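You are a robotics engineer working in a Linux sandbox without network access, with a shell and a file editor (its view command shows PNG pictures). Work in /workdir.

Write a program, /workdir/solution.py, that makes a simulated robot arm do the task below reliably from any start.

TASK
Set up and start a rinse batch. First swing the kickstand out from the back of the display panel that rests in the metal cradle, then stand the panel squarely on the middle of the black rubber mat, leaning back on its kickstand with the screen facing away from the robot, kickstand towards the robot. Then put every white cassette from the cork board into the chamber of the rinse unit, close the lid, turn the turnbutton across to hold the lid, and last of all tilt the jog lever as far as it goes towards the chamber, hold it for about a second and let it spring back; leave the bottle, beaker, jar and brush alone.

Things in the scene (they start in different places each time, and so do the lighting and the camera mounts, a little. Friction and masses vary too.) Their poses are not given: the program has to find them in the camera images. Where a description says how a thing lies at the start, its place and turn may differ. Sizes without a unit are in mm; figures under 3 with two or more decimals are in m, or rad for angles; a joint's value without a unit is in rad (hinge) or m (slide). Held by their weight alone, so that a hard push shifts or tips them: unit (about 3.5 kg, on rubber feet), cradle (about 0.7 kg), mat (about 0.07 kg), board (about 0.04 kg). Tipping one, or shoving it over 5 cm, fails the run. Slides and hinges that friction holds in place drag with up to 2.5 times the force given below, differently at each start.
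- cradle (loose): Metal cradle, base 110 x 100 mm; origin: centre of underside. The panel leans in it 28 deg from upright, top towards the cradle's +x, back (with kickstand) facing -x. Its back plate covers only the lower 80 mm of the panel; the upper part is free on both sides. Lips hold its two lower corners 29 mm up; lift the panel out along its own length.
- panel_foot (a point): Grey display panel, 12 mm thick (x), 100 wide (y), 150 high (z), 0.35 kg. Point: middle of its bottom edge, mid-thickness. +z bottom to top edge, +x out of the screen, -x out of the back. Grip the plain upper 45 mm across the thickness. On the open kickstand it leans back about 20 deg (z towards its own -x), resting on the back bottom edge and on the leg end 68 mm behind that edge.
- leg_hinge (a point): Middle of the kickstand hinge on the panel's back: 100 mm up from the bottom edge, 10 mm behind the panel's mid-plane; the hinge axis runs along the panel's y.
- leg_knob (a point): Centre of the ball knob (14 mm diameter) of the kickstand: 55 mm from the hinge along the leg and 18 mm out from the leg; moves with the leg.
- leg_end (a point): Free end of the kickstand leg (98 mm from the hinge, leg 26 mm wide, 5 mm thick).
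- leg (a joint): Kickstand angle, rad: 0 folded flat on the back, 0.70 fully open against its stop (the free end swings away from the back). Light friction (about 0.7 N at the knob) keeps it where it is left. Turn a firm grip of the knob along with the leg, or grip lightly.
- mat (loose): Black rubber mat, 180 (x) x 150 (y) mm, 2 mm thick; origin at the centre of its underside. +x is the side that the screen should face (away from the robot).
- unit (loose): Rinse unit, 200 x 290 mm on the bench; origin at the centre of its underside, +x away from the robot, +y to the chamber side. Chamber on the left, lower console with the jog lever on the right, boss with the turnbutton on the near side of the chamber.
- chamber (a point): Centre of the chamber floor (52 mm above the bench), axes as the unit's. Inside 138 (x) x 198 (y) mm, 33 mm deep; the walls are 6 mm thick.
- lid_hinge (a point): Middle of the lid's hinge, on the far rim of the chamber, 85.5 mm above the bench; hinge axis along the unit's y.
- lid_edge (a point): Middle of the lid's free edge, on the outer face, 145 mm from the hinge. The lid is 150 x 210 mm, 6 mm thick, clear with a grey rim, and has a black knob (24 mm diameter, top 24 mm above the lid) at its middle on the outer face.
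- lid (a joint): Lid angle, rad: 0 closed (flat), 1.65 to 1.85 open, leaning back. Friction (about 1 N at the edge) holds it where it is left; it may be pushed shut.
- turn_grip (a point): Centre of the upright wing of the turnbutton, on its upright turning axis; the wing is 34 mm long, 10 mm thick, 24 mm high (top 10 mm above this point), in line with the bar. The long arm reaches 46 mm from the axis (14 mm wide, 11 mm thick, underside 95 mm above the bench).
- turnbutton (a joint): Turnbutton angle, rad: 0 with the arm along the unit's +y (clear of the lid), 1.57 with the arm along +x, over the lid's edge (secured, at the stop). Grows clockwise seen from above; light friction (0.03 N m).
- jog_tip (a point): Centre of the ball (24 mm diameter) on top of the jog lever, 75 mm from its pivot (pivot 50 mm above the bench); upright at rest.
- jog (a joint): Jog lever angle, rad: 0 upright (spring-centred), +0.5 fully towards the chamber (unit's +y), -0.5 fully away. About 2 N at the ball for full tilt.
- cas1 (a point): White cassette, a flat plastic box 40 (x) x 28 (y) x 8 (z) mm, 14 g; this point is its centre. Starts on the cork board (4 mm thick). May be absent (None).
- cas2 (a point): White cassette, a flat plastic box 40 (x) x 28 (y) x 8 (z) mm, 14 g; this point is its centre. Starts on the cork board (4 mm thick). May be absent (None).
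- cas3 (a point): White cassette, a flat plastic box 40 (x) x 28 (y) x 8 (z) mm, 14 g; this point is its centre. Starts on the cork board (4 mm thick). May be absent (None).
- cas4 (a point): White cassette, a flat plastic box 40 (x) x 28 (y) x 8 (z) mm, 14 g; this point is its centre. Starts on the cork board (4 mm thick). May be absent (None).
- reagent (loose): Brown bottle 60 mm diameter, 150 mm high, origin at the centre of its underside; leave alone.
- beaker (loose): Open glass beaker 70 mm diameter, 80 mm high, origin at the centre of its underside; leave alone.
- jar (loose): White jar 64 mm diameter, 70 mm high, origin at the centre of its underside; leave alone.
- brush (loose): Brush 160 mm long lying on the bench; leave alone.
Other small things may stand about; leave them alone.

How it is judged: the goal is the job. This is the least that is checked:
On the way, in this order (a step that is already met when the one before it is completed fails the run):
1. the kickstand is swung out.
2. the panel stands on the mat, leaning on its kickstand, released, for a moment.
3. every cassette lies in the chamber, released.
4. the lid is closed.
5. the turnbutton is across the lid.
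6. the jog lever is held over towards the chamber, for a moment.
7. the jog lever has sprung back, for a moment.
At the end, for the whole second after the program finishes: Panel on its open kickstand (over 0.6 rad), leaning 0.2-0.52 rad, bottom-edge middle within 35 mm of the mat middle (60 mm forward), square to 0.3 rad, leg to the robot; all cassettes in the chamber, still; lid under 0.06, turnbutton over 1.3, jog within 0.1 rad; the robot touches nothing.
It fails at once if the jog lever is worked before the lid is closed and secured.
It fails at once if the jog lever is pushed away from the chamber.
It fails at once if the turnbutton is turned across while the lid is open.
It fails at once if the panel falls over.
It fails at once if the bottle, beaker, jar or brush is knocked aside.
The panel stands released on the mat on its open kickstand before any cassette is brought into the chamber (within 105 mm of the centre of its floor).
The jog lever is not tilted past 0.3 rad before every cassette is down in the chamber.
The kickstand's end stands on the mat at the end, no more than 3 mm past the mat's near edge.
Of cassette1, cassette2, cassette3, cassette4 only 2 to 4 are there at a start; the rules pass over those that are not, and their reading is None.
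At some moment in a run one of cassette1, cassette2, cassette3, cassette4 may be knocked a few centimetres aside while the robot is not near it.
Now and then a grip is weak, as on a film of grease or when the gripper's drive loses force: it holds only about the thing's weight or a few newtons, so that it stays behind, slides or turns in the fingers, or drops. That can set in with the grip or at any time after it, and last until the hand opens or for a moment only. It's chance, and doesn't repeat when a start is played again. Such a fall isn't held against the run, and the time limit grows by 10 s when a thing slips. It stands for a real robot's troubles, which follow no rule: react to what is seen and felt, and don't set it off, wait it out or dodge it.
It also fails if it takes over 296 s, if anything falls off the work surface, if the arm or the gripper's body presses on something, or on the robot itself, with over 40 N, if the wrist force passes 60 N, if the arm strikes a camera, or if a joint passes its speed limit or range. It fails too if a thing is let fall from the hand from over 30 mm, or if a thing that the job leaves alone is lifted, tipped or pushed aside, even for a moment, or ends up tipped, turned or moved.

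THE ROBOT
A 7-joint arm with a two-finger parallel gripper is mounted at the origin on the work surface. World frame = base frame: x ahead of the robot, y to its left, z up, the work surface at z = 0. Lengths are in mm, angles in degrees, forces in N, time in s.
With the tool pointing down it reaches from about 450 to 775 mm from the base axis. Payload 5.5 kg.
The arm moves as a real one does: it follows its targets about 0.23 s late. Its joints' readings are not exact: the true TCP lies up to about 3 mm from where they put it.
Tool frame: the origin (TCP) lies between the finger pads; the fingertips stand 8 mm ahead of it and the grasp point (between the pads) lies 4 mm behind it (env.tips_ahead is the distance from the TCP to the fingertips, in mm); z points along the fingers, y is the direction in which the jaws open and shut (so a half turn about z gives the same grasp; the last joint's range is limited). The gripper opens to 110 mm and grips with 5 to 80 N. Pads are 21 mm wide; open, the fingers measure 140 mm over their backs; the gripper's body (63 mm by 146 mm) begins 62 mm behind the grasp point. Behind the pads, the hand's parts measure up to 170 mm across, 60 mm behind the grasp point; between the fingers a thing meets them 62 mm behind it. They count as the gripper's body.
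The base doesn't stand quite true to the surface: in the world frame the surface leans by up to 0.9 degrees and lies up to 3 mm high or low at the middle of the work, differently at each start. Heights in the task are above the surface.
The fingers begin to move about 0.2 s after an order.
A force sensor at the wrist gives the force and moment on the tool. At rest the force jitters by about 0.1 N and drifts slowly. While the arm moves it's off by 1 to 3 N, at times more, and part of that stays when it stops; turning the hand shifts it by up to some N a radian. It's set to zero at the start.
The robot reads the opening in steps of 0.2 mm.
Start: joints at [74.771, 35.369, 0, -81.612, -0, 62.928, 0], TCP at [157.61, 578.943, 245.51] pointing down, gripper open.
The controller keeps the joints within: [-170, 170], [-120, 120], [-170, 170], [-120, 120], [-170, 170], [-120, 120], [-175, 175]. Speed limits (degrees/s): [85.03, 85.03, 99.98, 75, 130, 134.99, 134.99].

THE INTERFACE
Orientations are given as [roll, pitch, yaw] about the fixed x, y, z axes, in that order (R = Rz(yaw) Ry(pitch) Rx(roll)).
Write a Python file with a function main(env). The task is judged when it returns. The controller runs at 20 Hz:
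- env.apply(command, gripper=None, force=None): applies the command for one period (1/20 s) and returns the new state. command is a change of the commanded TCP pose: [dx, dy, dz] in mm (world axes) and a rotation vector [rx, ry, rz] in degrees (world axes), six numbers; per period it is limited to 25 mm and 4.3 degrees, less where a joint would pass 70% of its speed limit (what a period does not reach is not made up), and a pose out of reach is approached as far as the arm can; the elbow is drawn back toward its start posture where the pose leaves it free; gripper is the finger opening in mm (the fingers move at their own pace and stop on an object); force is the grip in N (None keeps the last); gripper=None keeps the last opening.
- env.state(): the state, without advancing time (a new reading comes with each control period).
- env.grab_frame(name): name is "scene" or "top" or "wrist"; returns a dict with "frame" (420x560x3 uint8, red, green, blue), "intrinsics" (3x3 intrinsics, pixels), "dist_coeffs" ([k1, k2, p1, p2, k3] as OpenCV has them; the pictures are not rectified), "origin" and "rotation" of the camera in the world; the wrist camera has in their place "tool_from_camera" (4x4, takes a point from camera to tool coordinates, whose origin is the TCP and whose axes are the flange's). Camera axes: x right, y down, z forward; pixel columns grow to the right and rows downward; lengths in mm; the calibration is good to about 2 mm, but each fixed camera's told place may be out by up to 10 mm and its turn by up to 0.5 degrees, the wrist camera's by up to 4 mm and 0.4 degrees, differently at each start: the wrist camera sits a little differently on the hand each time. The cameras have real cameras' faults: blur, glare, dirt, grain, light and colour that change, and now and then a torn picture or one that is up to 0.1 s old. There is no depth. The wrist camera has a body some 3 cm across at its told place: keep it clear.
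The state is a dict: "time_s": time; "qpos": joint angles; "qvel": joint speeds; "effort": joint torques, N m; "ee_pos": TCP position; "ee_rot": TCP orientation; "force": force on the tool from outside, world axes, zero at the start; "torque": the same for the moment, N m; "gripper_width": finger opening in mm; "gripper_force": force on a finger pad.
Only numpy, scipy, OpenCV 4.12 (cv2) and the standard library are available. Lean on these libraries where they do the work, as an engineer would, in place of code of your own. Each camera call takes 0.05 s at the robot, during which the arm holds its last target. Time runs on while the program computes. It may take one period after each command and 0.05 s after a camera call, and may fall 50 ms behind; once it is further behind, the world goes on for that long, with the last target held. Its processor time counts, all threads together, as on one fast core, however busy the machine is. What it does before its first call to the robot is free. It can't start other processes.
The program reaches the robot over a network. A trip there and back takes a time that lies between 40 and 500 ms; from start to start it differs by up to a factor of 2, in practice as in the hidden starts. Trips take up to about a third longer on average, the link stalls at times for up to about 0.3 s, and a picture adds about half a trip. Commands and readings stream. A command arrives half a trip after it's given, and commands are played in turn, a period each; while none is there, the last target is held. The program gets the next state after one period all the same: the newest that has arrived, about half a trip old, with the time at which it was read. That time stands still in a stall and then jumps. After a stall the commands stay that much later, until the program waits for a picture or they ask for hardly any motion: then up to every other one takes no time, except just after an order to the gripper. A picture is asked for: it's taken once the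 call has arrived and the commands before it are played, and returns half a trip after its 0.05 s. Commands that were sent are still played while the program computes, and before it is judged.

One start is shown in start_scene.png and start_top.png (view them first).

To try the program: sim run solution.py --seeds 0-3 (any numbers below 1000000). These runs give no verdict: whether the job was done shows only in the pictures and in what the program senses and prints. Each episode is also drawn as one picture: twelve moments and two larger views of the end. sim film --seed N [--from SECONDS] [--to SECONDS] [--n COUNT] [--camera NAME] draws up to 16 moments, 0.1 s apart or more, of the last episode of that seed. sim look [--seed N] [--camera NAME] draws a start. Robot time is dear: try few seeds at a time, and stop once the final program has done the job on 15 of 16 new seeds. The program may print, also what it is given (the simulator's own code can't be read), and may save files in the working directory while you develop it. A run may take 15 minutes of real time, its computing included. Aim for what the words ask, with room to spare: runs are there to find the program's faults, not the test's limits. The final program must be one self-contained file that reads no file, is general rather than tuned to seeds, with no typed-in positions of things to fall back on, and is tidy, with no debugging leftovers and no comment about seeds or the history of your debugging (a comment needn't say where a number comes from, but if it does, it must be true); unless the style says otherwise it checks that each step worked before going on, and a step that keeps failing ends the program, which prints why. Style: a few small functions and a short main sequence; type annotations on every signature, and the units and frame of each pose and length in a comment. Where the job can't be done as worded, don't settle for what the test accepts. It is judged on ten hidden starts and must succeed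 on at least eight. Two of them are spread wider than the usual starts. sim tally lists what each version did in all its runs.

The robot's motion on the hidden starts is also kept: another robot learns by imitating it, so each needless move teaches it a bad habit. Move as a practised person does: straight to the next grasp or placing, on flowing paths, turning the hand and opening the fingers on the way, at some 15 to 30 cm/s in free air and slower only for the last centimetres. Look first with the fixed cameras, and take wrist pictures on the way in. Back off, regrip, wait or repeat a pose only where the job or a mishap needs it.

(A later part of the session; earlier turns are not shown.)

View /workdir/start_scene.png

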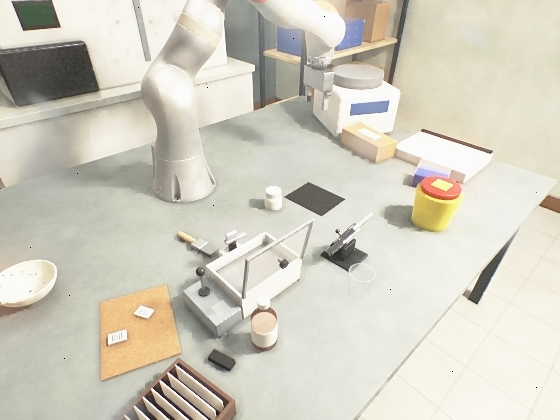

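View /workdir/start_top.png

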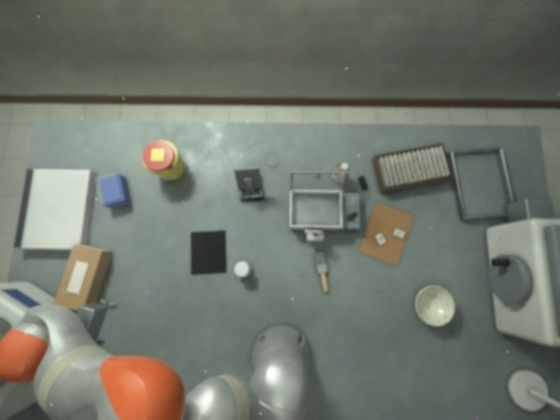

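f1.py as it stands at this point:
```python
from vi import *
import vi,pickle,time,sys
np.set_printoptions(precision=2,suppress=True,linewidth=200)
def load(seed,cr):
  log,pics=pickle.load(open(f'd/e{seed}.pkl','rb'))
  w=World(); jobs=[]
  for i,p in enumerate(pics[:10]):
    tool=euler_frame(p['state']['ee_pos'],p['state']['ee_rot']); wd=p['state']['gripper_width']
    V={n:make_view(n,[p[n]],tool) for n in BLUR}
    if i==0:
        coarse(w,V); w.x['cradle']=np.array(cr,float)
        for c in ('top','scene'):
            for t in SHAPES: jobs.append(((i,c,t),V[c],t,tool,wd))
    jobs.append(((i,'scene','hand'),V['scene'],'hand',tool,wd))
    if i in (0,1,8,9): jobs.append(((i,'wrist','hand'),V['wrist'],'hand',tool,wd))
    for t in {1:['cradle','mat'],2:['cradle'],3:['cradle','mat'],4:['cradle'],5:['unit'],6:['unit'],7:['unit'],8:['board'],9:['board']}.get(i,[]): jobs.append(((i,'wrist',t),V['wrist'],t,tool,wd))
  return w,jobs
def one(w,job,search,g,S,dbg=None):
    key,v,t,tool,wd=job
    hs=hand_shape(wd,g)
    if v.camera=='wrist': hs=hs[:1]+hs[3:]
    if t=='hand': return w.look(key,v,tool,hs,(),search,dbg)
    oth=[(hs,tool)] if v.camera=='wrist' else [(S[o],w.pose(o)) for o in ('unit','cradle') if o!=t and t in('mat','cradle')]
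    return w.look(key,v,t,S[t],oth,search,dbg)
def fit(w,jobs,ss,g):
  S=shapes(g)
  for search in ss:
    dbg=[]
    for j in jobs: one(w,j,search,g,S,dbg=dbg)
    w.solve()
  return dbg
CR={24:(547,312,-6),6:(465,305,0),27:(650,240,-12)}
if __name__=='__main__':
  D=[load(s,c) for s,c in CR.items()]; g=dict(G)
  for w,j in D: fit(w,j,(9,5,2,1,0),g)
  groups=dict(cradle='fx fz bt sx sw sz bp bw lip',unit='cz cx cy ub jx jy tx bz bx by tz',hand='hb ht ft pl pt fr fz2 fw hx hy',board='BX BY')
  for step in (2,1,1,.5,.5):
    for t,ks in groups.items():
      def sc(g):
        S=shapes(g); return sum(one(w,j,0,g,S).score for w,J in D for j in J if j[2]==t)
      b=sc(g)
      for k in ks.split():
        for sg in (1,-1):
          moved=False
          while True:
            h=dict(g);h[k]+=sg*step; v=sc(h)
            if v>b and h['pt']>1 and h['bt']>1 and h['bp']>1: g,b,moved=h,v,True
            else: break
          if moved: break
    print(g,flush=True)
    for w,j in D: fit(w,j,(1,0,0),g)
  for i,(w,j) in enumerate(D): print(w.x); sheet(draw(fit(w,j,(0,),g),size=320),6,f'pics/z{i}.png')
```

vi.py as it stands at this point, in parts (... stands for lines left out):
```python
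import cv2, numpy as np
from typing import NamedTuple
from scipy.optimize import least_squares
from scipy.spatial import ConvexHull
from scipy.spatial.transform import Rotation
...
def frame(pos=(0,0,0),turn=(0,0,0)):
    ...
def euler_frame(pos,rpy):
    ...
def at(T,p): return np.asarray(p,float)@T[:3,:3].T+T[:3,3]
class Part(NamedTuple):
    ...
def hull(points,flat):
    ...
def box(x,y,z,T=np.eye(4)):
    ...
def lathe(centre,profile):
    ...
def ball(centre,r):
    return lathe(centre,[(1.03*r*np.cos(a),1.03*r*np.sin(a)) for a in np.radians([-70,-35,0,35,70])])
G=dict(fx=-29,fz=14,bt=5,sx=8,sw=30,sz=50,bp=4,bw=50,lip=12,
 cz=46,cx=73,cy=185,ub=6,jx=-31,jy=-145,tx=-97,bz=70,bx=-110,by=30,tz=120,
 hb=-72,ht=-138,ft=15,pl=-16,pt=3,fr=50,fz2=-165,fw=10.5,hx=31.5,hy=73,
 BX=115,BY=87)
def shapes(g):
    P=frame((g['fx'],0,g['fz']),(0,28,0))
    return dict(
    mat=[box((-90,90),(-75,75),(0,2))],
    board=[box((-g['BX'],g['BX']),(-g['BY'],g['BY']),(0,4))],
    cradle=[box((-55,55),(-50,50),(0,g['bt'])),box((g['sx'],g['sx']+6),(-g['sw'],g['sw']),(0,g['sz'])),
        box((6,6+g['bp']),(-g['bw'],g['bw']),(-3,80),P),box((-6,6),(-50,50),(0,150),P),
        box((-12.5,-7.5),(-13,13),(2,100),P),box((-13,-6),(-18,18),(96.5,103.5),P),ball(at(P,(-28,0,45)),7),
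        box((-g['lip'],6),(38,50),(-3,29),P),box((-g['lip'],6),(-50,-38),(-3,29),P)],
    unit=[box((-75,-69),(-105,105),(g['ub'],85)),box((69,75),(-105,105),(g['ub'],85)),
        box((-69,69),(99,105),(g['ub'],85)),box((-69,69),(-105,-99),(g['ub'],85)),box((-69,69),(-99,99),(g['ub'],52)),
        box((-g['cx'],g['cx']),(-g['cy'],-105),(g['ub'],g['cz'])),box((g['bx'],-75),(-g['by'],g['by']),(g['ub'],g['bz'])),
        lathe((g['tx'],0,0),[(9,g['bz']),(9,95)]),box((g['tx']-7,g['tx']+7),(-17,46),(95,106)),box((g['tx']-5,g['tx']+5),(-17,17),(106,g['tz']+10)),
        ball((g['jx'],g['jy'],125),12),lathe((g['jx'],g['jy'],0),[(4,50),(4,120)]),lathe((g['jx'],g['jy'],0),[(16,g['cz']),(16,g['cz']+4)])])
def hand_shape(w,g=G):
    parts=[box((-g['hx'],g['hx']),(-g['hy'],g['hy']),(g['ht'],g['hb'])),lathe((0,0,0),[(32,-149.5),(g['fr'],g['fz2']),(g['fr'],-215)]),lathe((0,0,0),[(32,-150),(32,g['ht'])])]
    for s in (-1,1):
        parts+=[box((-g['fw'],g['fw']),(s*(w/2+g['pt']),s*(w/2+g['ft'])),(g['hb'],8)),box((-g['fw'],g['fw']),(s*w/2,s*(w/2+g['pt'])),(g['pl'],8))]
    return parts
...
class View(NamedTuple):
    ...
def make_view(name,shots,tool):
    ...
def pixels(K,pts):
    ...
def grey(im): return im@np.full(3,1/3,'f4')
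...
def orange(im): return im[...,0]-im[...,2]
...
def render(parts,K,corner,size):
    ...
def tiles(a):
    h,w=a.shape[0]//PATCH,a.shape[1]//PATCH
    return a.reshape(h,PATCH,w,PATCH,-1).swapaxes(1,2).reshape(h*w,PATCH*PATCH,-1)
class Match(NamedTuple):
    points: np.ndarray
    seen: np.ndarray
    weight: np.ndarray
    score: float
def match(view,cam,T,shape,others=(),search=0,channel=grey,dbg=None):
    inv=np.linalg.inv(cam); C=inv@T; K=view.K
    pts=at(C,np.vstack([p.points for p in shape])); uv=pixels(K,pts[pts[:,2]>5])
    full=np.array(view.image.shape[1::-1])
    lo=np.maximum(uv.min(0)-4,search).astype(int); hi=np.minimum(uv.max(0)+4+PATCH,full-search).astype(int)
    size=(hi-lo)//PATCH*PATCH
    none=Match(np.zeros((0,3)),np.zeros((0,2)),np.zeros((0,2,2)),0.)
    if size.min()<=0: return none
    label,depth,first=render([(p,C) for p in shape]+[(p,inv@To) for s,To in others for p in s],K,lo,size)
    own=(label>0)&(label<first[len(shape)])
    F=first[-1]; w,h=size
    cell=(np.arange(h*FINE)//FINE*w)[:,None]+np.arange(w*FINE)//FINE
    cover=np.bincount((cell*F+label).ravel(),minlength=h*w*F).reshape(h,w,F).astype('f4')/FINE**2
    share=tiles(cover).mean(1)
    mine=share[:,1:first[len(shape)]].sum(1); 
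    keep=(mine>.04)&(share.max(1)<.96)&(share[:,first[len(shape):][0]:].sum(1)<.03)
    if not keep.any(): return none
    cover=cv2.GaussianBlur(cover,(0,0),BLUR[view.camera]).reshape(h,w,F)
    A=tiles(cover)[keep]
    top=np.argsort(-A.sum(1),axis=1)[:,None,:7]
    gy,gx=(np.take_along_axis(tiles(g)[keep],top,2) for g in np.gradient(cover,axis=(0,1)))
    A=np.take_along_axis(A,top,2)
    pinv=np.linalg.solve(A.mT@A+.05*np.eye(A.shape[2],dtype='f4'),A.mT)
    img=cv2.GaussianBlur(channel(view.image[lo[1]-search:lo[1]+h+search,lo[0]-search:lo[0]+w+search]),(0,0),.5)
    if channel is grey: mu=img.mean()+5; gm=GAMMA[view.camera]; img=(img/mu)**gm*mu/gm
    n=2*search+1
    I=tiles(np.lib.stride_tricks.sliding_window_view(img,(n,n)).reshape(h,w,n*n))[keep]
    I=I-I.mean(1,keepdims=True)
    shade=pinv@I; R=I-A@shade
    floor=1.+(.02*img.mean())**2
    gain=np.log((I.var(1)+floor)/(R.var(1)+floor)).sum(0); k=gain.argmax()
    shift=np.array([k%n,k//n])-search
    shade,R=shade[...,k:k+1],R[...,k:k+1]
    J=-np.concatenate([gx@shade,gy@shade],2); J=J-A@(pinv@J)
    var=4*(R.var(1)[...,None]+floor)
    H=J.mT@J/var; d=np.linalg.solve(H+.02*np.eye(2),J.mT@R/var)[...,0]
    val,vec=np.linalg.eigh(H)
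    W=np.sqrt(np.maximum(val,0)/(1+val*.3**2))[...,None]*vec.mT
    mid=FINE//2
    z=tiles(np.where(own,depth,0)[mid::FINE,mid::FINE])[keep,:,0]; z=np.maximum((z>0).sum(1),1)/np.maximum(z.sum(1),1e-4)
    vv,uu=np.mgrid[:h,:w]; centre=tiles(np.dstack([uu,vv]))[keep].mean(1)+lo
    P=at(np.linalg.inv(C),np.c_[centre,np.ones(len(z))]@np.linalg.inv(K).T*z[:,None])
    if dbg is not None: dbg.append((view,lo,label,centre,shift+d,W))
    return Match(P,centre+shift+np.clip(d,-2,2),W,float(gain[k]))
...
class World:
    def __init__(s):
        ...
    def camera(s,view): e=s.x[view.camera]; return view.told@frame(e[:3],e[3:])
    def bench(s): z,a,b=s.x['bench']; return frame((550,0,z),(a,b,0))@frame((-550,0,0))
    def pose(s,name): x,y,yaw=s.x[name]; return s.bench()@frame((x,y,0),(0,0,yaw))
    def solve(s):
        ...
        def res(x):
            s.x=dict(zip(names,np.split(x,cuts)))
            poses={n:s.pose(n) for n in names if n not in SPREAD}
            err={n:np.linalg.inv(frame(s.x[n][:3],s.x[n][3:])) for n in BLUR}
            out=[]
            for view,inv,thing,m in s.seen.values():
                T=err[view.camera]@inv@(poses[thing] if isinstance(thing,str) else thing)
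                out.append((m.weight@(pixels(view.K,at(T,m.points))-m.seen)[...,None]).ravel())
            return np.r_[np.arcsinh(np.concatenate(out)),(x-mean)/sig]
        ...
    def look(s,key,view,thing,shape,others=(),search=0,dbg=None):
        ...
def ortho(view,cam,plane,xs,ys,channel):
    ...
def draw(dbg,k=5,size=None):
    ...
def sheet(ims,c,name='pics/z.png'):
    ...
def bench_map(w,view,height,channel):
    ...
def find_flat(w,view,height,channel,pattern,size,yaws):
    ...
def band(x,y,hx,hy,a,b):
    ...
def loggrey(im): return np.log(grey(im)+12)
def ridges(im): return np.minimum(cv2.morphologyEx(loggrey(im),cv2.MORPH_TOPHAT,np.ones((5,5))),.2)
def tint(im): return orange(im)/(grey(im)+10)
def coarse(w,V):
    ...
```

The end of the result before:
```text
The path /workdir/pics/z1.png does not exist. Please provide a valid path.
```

```bash
cd /workdir; sed -i "s/h\[k\]+=sg\*step; v=sc(h)/h[k]+=sg*step; v=sc(h) if min(h['pt'],h['bt'],h['bp'])>1 else 0/" f1.py; time OMP_NUM_THREADS=1 python3 f1.py 2>&1 | tail -20
```

View /workdir/pics/z1.png

```text
{'fx': -29, 'fz': 16, 'bt': 5, 'sx': 12, 'sw': 30, 'sz': 56, 'bp': 2, 'bw': 54, 'lip': 14, 'cz': 50, 'cx': 73, 'cy': 183, 'ub': 2, 'jx': -31, 'jy': -145, 'tx': -99, 'bz': 62, 'bx': -124, 'by': 32, 'tz': 114, 'hb': -74, 'ht': -138, 'ft': 15, 'pl': -18, 'pt': 3, 'fr': 50, 'fz2': -167, 'fw': 10.5, 'hx': 27.5, 'hy': 69, 'BX': 115, 'BY': 87}
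{'fx': -29, 'fz': 18, 'bt': 7, 'sx': 12, 'sw': 30, 'sz': 58, 'bp': 13, 'bw': 54, 'lip': 14, 'cz': 50, 'cx': 74, 'cy': 183, 'ub': 2, 'jx': -31, 'jy': -145, 'tx': -98, 'bz': 57, 'bx': -125, 'by': 32, 'tz': 114, 'hb': -74, 'ht': -139, 'ft': 15, 'pl': -19, 'pt': 4, 'fr': 50, 'fz2': -168, 'fw': 10.5, 'hx': 27.5, 'hy': 69, 'BX': 115, 'BY': 87}
{'fx': -29, 'fz': 20, 'bt': 9, 'sx': 12, 'sw': 29, 'sz': 58, 'bp': 18, 'bw': 56, 'lip': 13, 'cz': 50, 'cx': 74, 'cy': 183, 'ub': 2, 'jx': -31, 'jy': -145, 'tx': -98, 'bz': 57, 'bx': -125, 'by': 32, 'tz': 113, 'hb': -74, 'ht': -140, 'ft': 15, 'pl': -19, 'pt': 4, 'fr': 50, 'fz2': -168, 'fw': 10.5, 'hx': 27.5, 'hy': 69, 'BX': 115, 'BY': 87}
{'fx': -29, 'fz': 22.0, 'bt': 9, 'sx': 13.0, 'sw': 29, 'sz': 55.5, 'bp': 18.5, 'bw': 55.5, 'lip': 12.5, 'cz': 50.5, 'cx': 74, 'cy': 183, 'ub': 2, 'jx': -31, 'jy': -145, 'tx': -98, 'bz': 56.5, 'bx': -125, 'by': 32, 'tz': 113, 'hb': -74, 'ht': -139.5, 'ft': 15, 'pl': -19, 'pt': 4, 'fr': 50, 'fz2': -169.0, 'fw': 10.5, 'hx': 27.5, 'hy': 69, 'BX': 115.5, 'BY': 87}
{'fx': -29, 'fz': 22.5, 'bt': 9.5, 'sx': 13.0, 'sw': 29.5, 'sz': 55.5, 'bp': 19.0, 'bw': 55.5, 'lip': 12.0, 'cz': 50.5, 'cx': 73.0, 'cy': 183, 'ub': 1.0, 'jx': -31, 'jy': -145, 'tx': -98, 'bz': 57.0, 'bx': -125, 'by': 32, 'tz': 113, 'hb': -74, 'ht': -139.5, 'ft': 15, 'pl': -19.5, 'pt': 4, 'fr': 50, 'fz2': -169.0, 'fw': 10.5, 'hx': 27.5, 'hy': 69, 'BX': 116.0, 'BY': 87}
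{'top': array([ 7.22, -4.39, -1.45,  0.25,  0.19,  0.28]), 'scene': array([ -2.35,  -0.04, -12.85,   0.09,   0.27,  -0.2 ]), 'wrist': array([ 0.8 , -1.55,  2.04, -0.62,  0.35, -0.28]), 'bench': array([-2.62,  1.07, -0.41]), 'mat': array([356.36, 371.34,   6.48]), 'board': array([ 529.01, -287.19,   30.31]), 'unit': array([523.82,  70.02,  -0.05]), 'cradle': array([545.17, 313.22,  -6.8 ])}
{'top': array([-0.34, -3.58,  0.8 ,  0.09, -0.1 ,  0.27]), 'scene': array([-2.33,  1.6 , -1.48, -0.02,  0.19,  0.17]), 'wrist': array([-3.2 , -2.72,  0.47,  0.06,  0.37, -0.08]), 'bench': array([2.33, 0.72, 0.97]), 'mat': array([652.62, 275.41,  16.78]), 'board': array([ 406.88, -309.62,   12.79]), 'unit': array([584.08,  52.22,  -1.79]), 'cradle': array([463.56, 305.24,  -2.11])}
{'top': array([-1.88,  1.69, -2.88,  0.09, -0.14,  0.45]), 'scene': array([-7.27, -2.95, -9.51,  0.08,  0.1 , -0.03]), 'wrist': array([-3.78, -1.86, -3.06, -0.21,  0.1 , -0.16]), 'bench': array([ 3.39,  1.05, -0.18]), 'mat': array([494.64, 470.03,   0.91]), 'board': array([ 470.99, -401.48,   18.05]), 'unit': array([590.53,   9.05,  -2.7 ]), 'cradle': array([632.48, 228.9 , -15.53])}

real	2m51.779s
user	2m50.860s
sys	0m0.856s
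```

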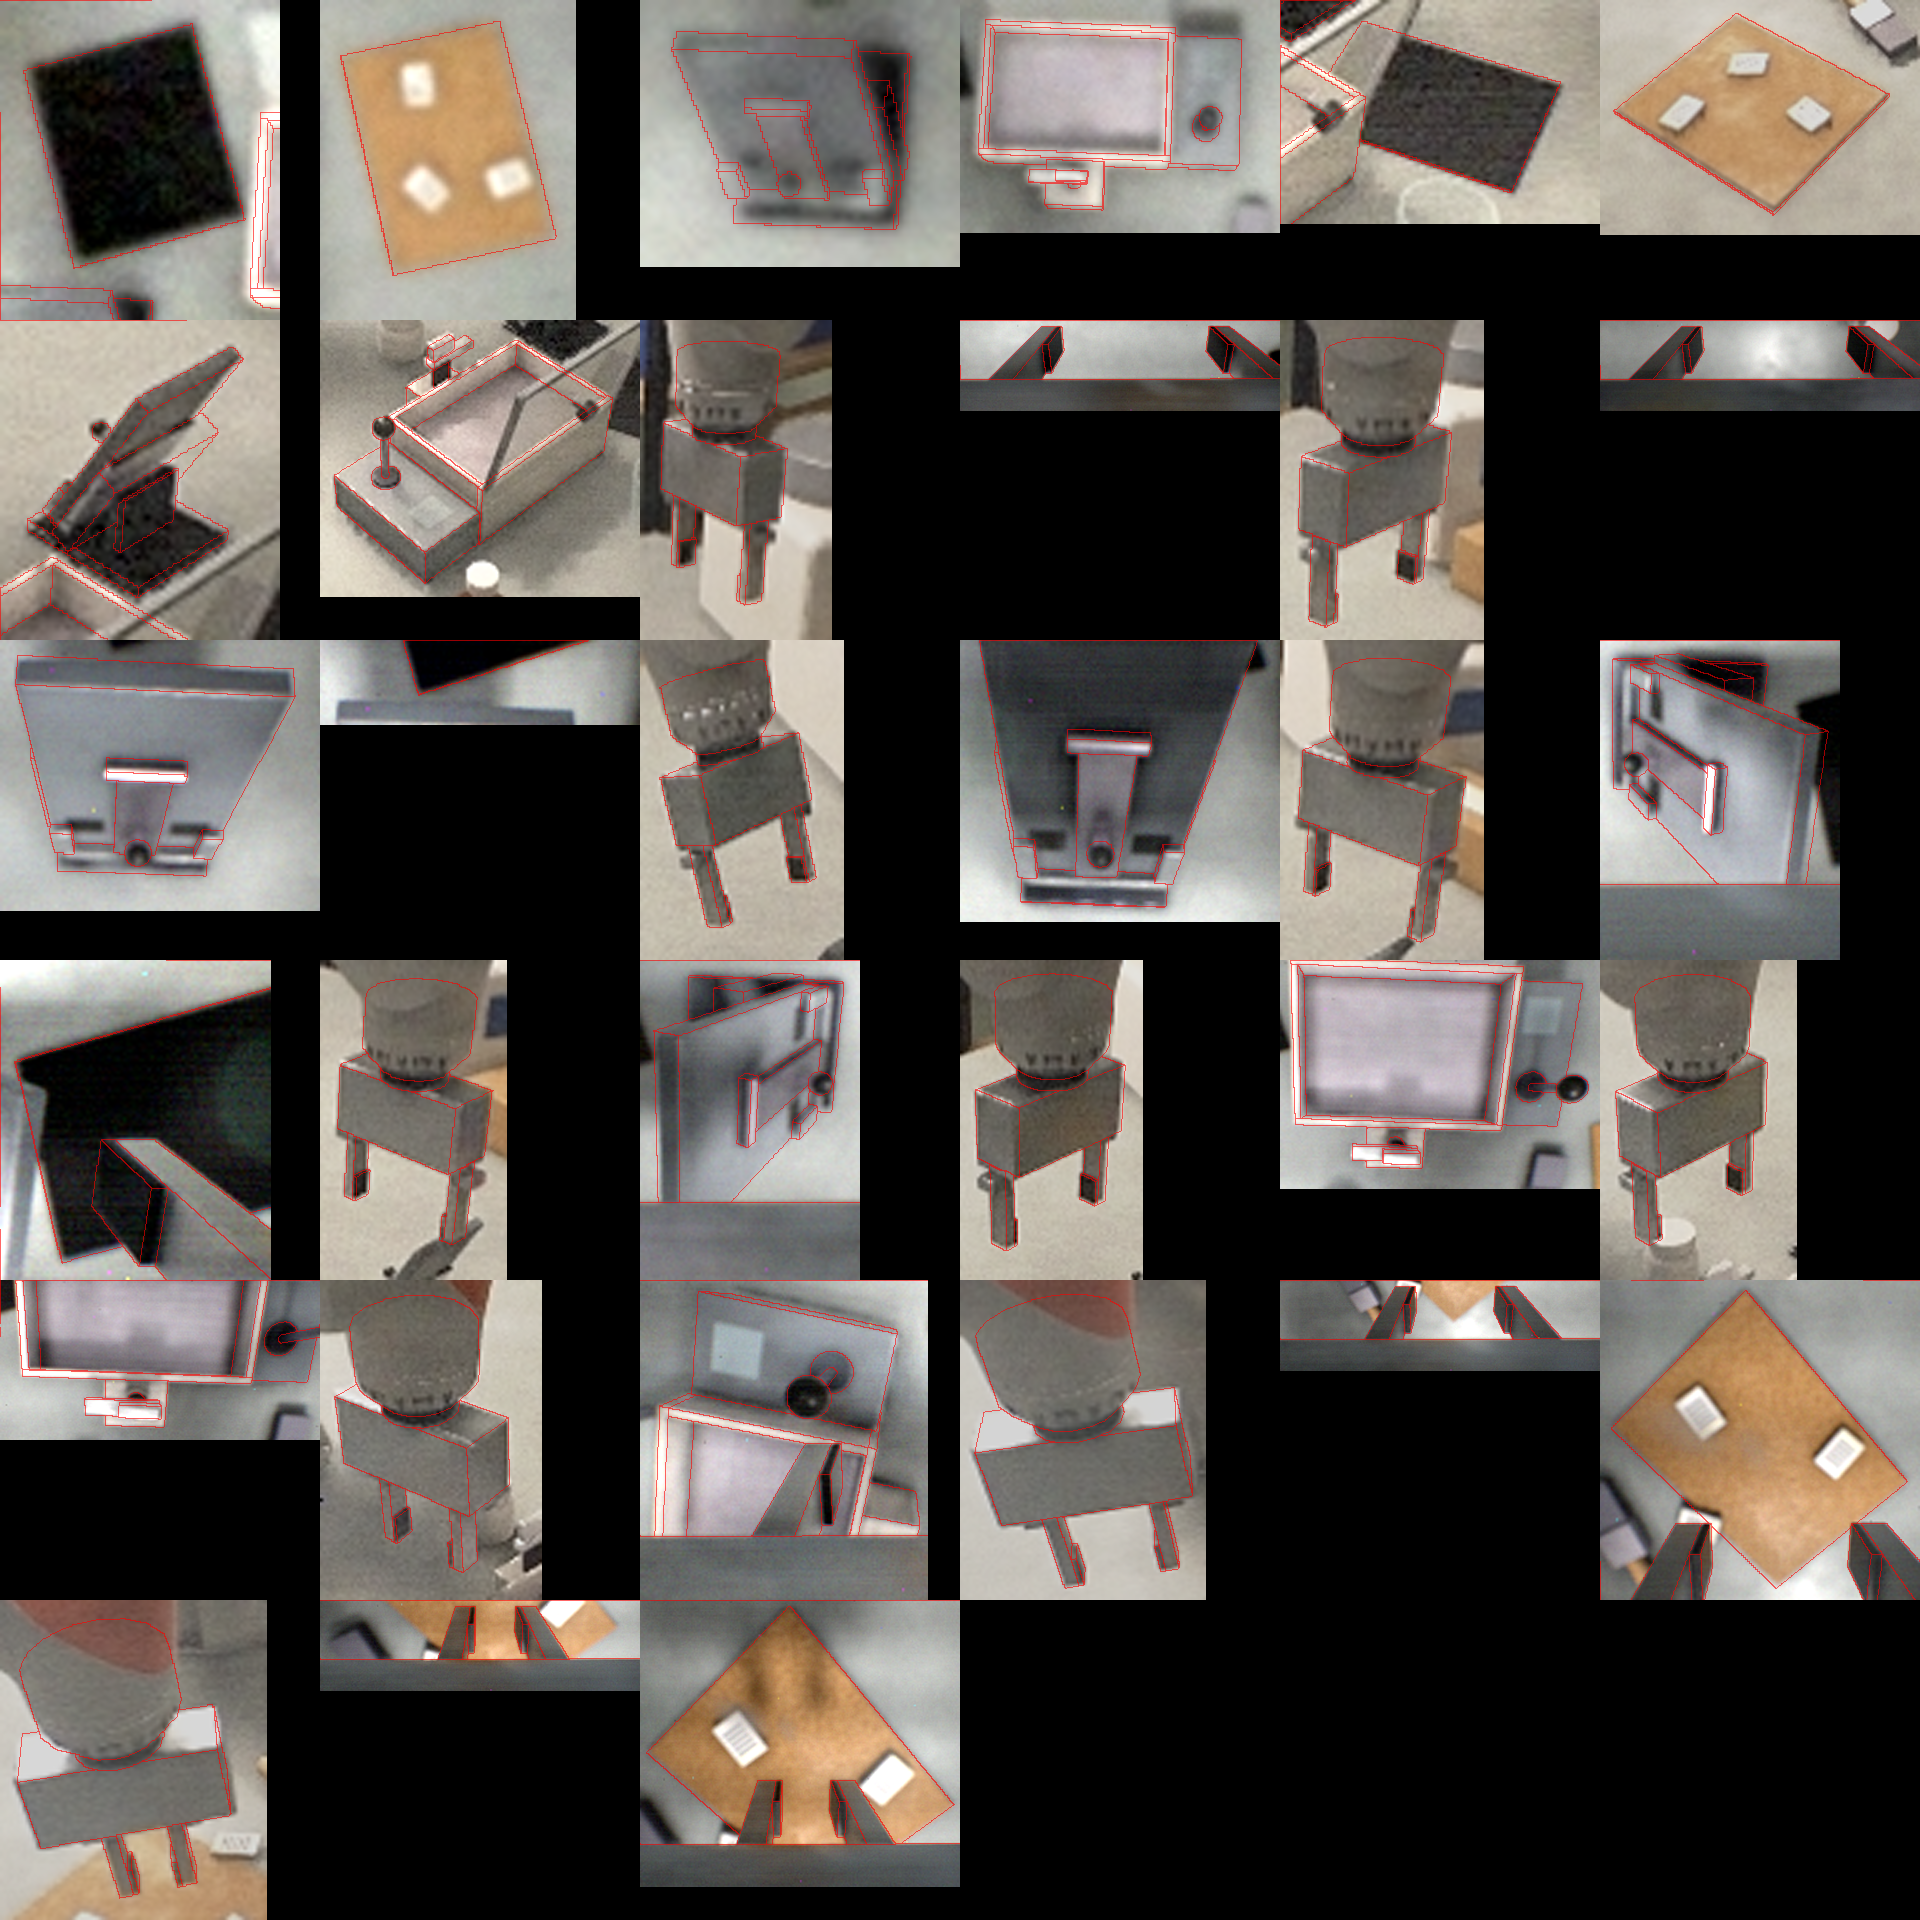

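```bash
cd /workdir; python3 - <<'E'
s=open('vi.py').read()
a=s.index("G=dict(");b=s.index("def shapes")
s=s[:a]+"G={'fx': -29, 'fz': 22, 'bt': 8, 'sx': 13.0, 'sw': 30, 'sz': 55.5, 'bp': 5, 'bw': 50, 'lip': 12.0, 'cz': 50, 'cx': 74.0, 'cy': 183, 'ub': 4.0, 'jx': -31, 'jy': -145, 'tx': -98, 'bz': 57.0, 'bx': -125, 'by': 32, 'tz': 114, 'hb': -74, 'ht': -139.5, 'ft': 15, 'pl': -19.5, 'pt': 4, 'fr': 50, 'fz2': -169.0, 'fw': 10.5, 'hx': 27.5, 'hy': 69, 'BX': 115.0, 'BY': 86,'lean':28,'kx':-28,'kz':45,'tip':8}\n"+s[b:]
s=s.replace("(0,28,0))","(0,g['lean'],0))").replace("(-28,0,45)","(g['kx'],0,g['kz'])").replace("(g['hb'],8))","(g['hb'],g['tip']))").replace("(g['pl'],8))","(g['pl'],g['tip']))")
s=s.replace("lo=np.maximum(uv.min(0)-4,search).astype(int);","lo=np.maximum((uv.min(0)-3)//PATCH*PATCH,max(search,PATCH)).astype(int);")
s=s.replace("J=-np.concatenate([gx@shade,gy@shade],2); J=","gx,gy=gx@shade,gy@shade; J=np.concatenate([-gx,-gy,np.hypot(gx,gy)],2); J=")
s=s.replace("d=np.linalg.solve(H+.02*np.eye(2),J.mT@R/var)[...,0]\n    val,vec=np.linalg.eigh(H)\n    W=np.sqrt(np.maximum(val,0)/(1+val*.3**2))[...,None]*vec.mT",
"""d=np.linalg.solve(H[:,:2,:2]+.02*np.eye(2),np.concatenate([(J.mT@R/var)[:,:2],H[:,:2,2:]],2))
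    val,vec=np.linalg.eigh(H[:,:2,:2])
    W=np.sqrt(np.maximum(val,0)/(1+val*.3**2))[...,None]*vec.mT
    bloom=(W@d[...,1:]).ravel(); d=d[...,0]""")
s=s.replace("    score: float","    score: float\n    bloom: np.ndarray=np.zeros(0)\n    centre: np.ndarray=np.zeros((0,2))")
s=s.replace("W,float(gain[k]))","W,float(gain[k]),bloom,centre)")
s=s.replace("out.append((m.weight@(pixels(view.K,at(T,m.points))-m.seen)[...,None]).ravel())","""r=(m.weight@(pixels(view.K,at(T,m.points))-m.seen)[...,None]).ravel()
                out.append(r-m.bloom*(m.bloom@np.tanh(r/2)*2)/(m.bloom@m.bloom+10))""")
open('vi.py','w').write(s)
E
cat > f3.py <<'E'
from f1 import *
D=[load(s,c) for s,c in CR.items()]; g=dict(G)
for w,j in D: fit(w,j,(8,5,2,1,0),g)
groups=dict(cradle='fx fz bt sx sw sz bp bw lip lean kx kz',unit='cz cx cy ub jx jy tx bz bx by tz',hand='hb ht ft pl pt fr fz2 fw hx hy tip',board='BX BY')
keys=[(t,k) for t in groups for k in groups[t].split()]
for it in range(7):
    H=np.eye(len(keys))/2**2; b=np.zeros(len(keys))
    for w,J in D:
        fit(w,J,(0,),g)
        r=w.r.fun; Jp=w.r.jac; Jg=np.zeros((len(r),len(keys)))
        for c,(t,k) in enumerate(keys):
            st=.3 if k=='lean' else .7
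            gs=[dict(g,**{k:g[k]+e}) for e in (st,-st)]; Ss=[shapes(h) for h in gs]; o=0
            for j in J:
                keep=w.seen[j[0]]; m=keep[3]; n=2*len(m.seen)
                if j[2]==t and n:
                    ms=[one(w,j,0,h,S) for h,S in zip(gs,Ss)]; w.seen[j[0]]=keep
                    mp=[{tuple(c_):s_ for c_,s_ in zip(x.centre,x.seen)} for x in ms]
                    dd=np.array([(mp[0][tuple(c_)]-mp[1][tuple(c_)])/(2*st) if tuple(c_) in mp[0] and tuple(c_) in mp[1] else (0,0) for c_ in m.centre])
                    v=-(m.weight@dd[...,None]).ravel(); v=v-m.bloom*(m.bloom@v)/(m.bloom@m.bloom+10)
                    Jg[o:o+n,c]=v/np.cosh(r[o:o+n])
                o+=n
        Q=Jg-Jp@np.linalg.lstsq(Jp,Jg,rcond=None)[0]
        H+=Q.T@Q; b+=Q.T@r
    d=-np.linalg.solve(H,b)
    for (t,k),x in zip(keys,d): g[k]=round(float(g[k]+x),2)
    g['bp']=max(g['bp'],2);g['pt']=max(g['pt'],2)
    print(g,flush=True)
    for w,J in D: fit(w,J,(0,),g)
print(dict(zip([k for t,k in keys],np.sqrt(np.diag(np.linalg.inv(H))).round(1).tolist())))
for i,(w,j) in enumerate(D): print(w.x); sheet(draw(fit(w,j,(0,),g),size=320),6,f'pics/z{i}.png')
E
time OMP_NUM_THREADS=1 python3 f3.py 2>&1 | tail -20
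```

View /workdir/pics/z2.png

```text
{'fx': -29.07, 'fz': 21.98, 'bt': 7.77, 'sx': 12.84, 'sw': 30.1, 'sz': 55.24, 'bp': 4.99, 'bw': 49.85, 'lip': 11.99, 'cz': 49.84, 'cx': 74.17, 'cy': 182.99, 'ub': 3.53, 'jx': -30.97, 'jy': -145.04, 'tx': -97.99, 'bz': 57.24, 'bx': -124.92, 'by': 32.03, 'tz': 114.49, 'hb': -73.21, 'ht': -139.65, 'ft': 14.8, 'pl': -19.25, 'pt': 3.8, 'fr': 50.06, 'fz2': -169.05, 'fw': 10.51, 'hx': 27.08, 'hy': 69.42, 'BX': 115.36, 'BY': 85.83, 'lean': 28.06, 'kx': -28.88, 'kz': 45.94, 'tip': 7.69}
{'fx': -29.09, 'fz': 22.12, 'bt': 7.56, 'sx': 12.54, 'sw': 30.29, 'sz': 54.91, 'bp': 4.87, 'bw': 49.82, 'lip': 12.0, 'cz': 49.74, 'cx': 74.39, 'cy': 182.99, 'ub': 3.69, 'jx': -30.96, 'jy': -145.06, 'tx': -98.1, 'bz': 57.55, 'bx': -124.87, 'by': 32.04, 'tz': 115.01, 'hb': -72.36, 'ht': -139.6, 'ft': 14.69, 'pl': -19.05, 'pt': 3.7, 'fr': 50.07, 'fz2': -169.02, 'fw': 10.48, 'hx': 26.5, 'hy': 69.92, 'BX': 115.53, 'BY': 85.74, 'lean': 28.11, 'kx': -29.4, 'kz': 46.37, 'tip': 7.64}
{'fx': -29.19, 'fz': 22.23, 'bt': 7.26, 'sx': 12.1, 'sw': 30.42, 'sz': 54.44, 'bp': 4.96, 'bw': 49.68, 'lip': 11.97, 'cz': 49.75, 'cx': 74.56, 'cy': 182.94, 'ub': 3.51, 'jx': -30.98, 'jy': -145.06, 'tx': -98.09, 'bz': 57.92, 'bx': -124.81, 'by': 32.01, 'tz': 115.35, 'hb': -72.02, 'ht': -139.63, 'ft': 14.6, 'pl': -18.99, 'pt': 3.59, 'fr': 50.08, 'fz2': -169.09, 'fw': 10.48, 'hx': 26.25, 'hy': 70.33, 'BX': 115.61, 'BY': 85.68, 'lean': 28.2, 'kx': -29.8, 'kz': 46.66, 'tip': 7.65}
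{'fx': -29.15, 'fz': 22.28, 'bt': 7.08, 'sx': 11.74, 'sw': 30.57, 'sz': 54.17, 'bp': 4.96, 'bw': 49.41, 'lip': 12.03, 'cz': 49.74, 'cx': 74.76, 'cy': 182.94, 'ub': 3.54, 'jx': -30.98, 'jy': -145.07, 'tx': -98.16, 'bz': 58.17, 'bx': -124.82, 'by': 32.01, 'tz': 115.42, 'hb': -71.78, 'ht': -139.62, 'ft': 14.54, 'pl': -18.95, 'pt': 3.51, 'fr': 50.05, 'fz2': -169.07, 'fw': 10.47, 'hx': 26.11, 'hy': 70.69, 'BX': 115.66, 'BY': 85.66, 'lean': 28.21, 'kx': -30.23, 'kz': 46.97, 'tip': 7.69}
{'fx': -29.07, 'fz': 22.33, 'bt': 7.0, 'sx': 11.47, 'sw': 30.95, 'sz': 53.96, 'bp': 4.95, 'bw': 49.37, 'lip': 12.1, 'cz': 49.71, 'cx': 74.96, 'cy': 182.95, 'ub': 3.55, 'jx': -30.97, 'jy': -145.1, 'tx': -98.1, 'bz': 58.35, 'bx': -124.84, 'by': 32.03, 'tz': 116.15, 'hb': -71.48, 'ht': -139.58, 'ft': 14.5, 'pl': -18.92, 'pt': 3.45, 'fr': 50.05, 'fz2': -168.99, 'fw': 10.46, 'hx': 25.92, 'hy': 70.92, 'BX': 115.67, 'BY': 85.63, 'lean': 28.21, 'kx': -30.54, 'kz': 47.14, 'tip': 7.75}
{'fx': -29.05, 'fz': 22.46, 'bt': 7.02, 'sx': 11.04, 'sw': 31.37, 'sz': 53.74, 'bp': 5.01, 'bw': 49.2, 'lip': 12.13, 'cz': 49.6, 'cx': 75.06, 'cy': 182.96, 'ub': 3.73, 'jx': -30.97, 'jy': -145.11, 'tx': -98.17, 'bz': 58.53, 'bx': -124.75, 'by': 32.04, 'tz': 116.27, 'hb': -71.22, 'ht': -139.49, 'ft': 14.47, 'pl': -18.9, 'pt': 3.42, 'fr': 50.04, 'fz2': -168.92, 'fw': 10.44, 'hx': 25.75, 'hy': 71.09, 'BX': 115.68, 'BY': 85.64, 'lean': 28.23, 'kx': -30.63, 'kz': 47.17, 'tip': 7.78}
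{'fx': -29.01, 'fz': 22.56, 'bt': 6.98, 'sx': 10.72, 'sw': 31.75, 'sz': 53.84, 'bp': 5.16, 'bw': 49.03, 'lip': 12.2, 'cz': 49.49, 'cx': 75.15, 'cy': 183.02, 'ub': 4.01, 'jx': -30.95, 'jy': -145.15, 'tx': -98.14, 'bz': 58.68, 'bx': -124.74, 'by': 32.06, 'tz': 116.68, 'hb': -70.94, 'ht': -139.34, 'ft': 14.46, 'pl': -18.85, 'pt': 3.39, 'fr': 50.03, 'fz2': -168.8, 'fw': 10.43, 'hx': 25.57, 'hy': 71.22, 'BX': 115.69, 'BY': 85.65, 'lean': 28.24, 'kx': -30.66, 'kz': 47.1, 'tip': 7.86}
{'fx': 0.1, 'fz': 0.1, 'bt': 0.3, 'sx': 0.6, 'sw': 0.7, 'sz': 1.0, 'bp': 0.6, 'bw': 0.5, 'lip': 0.2, 'lean': 0.1, 'kx': 0.3, 'kz': 0.5, 'cz': 0.2, 'cx': 0.2, 'cy': 0.1, 'ub': 0.6, 'jx': 0.1, 'jy': 0.1, 'tx': 0.1, 'bz': 0.3, 'bx': 0.2, 'by': 0.2, 'tz': 0.4, 'hb': 0.1, 'ht': 0.1, 'ft': 0.0, 'pl': 0.1, 'pt': 0.0, 'fr': 0.2, 'fz2': 0.4, 'fw': 0.0, 'hx': 0.1, 'hy': 0.1, 'tip': 0.1, 'BX': 0.1, 'BY': 0.1}
{'top': array([ 6.78, -5.22, -6.96,  0.26,  0.22,  0.18]), 'scene': array([ -3.34,   2.46, -10.52,   0.27,   0.3 ,  -0.03]), 'wrist': array([ 1.25,  0.73, -1.43, -0.33,  0.33,  0.05]), 'bench': array([ 1.43,  0.72, -0.45]), 'mat': array([355.57, 372.22,   6.04]), 'board': array([ 529.69, -288.49,   30.04]), 'unit': array([524.35,  68.76,  -0.5 ]), 'cradle': array([544.82, 311.7 ,  -7.35])}
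{'top': array([ 0.74, -2.78, -4.66,  0.12, -0.1 ,  0.08]), 'scene': array([-0.54,  2.7 , -1.78,  0.  ,  0.08,  0.28]), 'wrist': array([-3.09, -2.8 ,  1.83, -0.03,  0.38, -0.04]), 'bench': array([2.  , 0.36, 1.  ]), 'mat': array([655.05, 274.55,  16.38]), 'board': array([ 406.88, -310.83,   12.85]), 'unit': array([583.56,  51.85,  -1.78]), 'cradle': array([463.32, 304.21,  -1.85])}
{'top': array([-1.4 ,  1.81, -4.21,  0.07, -0.15,  0.38]), 'scene': array([-7.28, -3.27, -9.87,  0.05,  0.08,  0.07]), 'wrist': array([-3.48, -1.79, -1.91, -0.21,  0.05, -0.14]), 'bench': array([ 2.48,  0.74, -0.06]), 'mat': array([493.5 , 471.26,   1.08]), 'board': array([ 471.59, -402.56,   18.07]), 'unit': array([589.88,   8.66,  -2.74]), 'cradle': array([631.62, 228.57, -16.08])}

real	3m37.705s
user	3m36.653s
sys	0m0.925s
```

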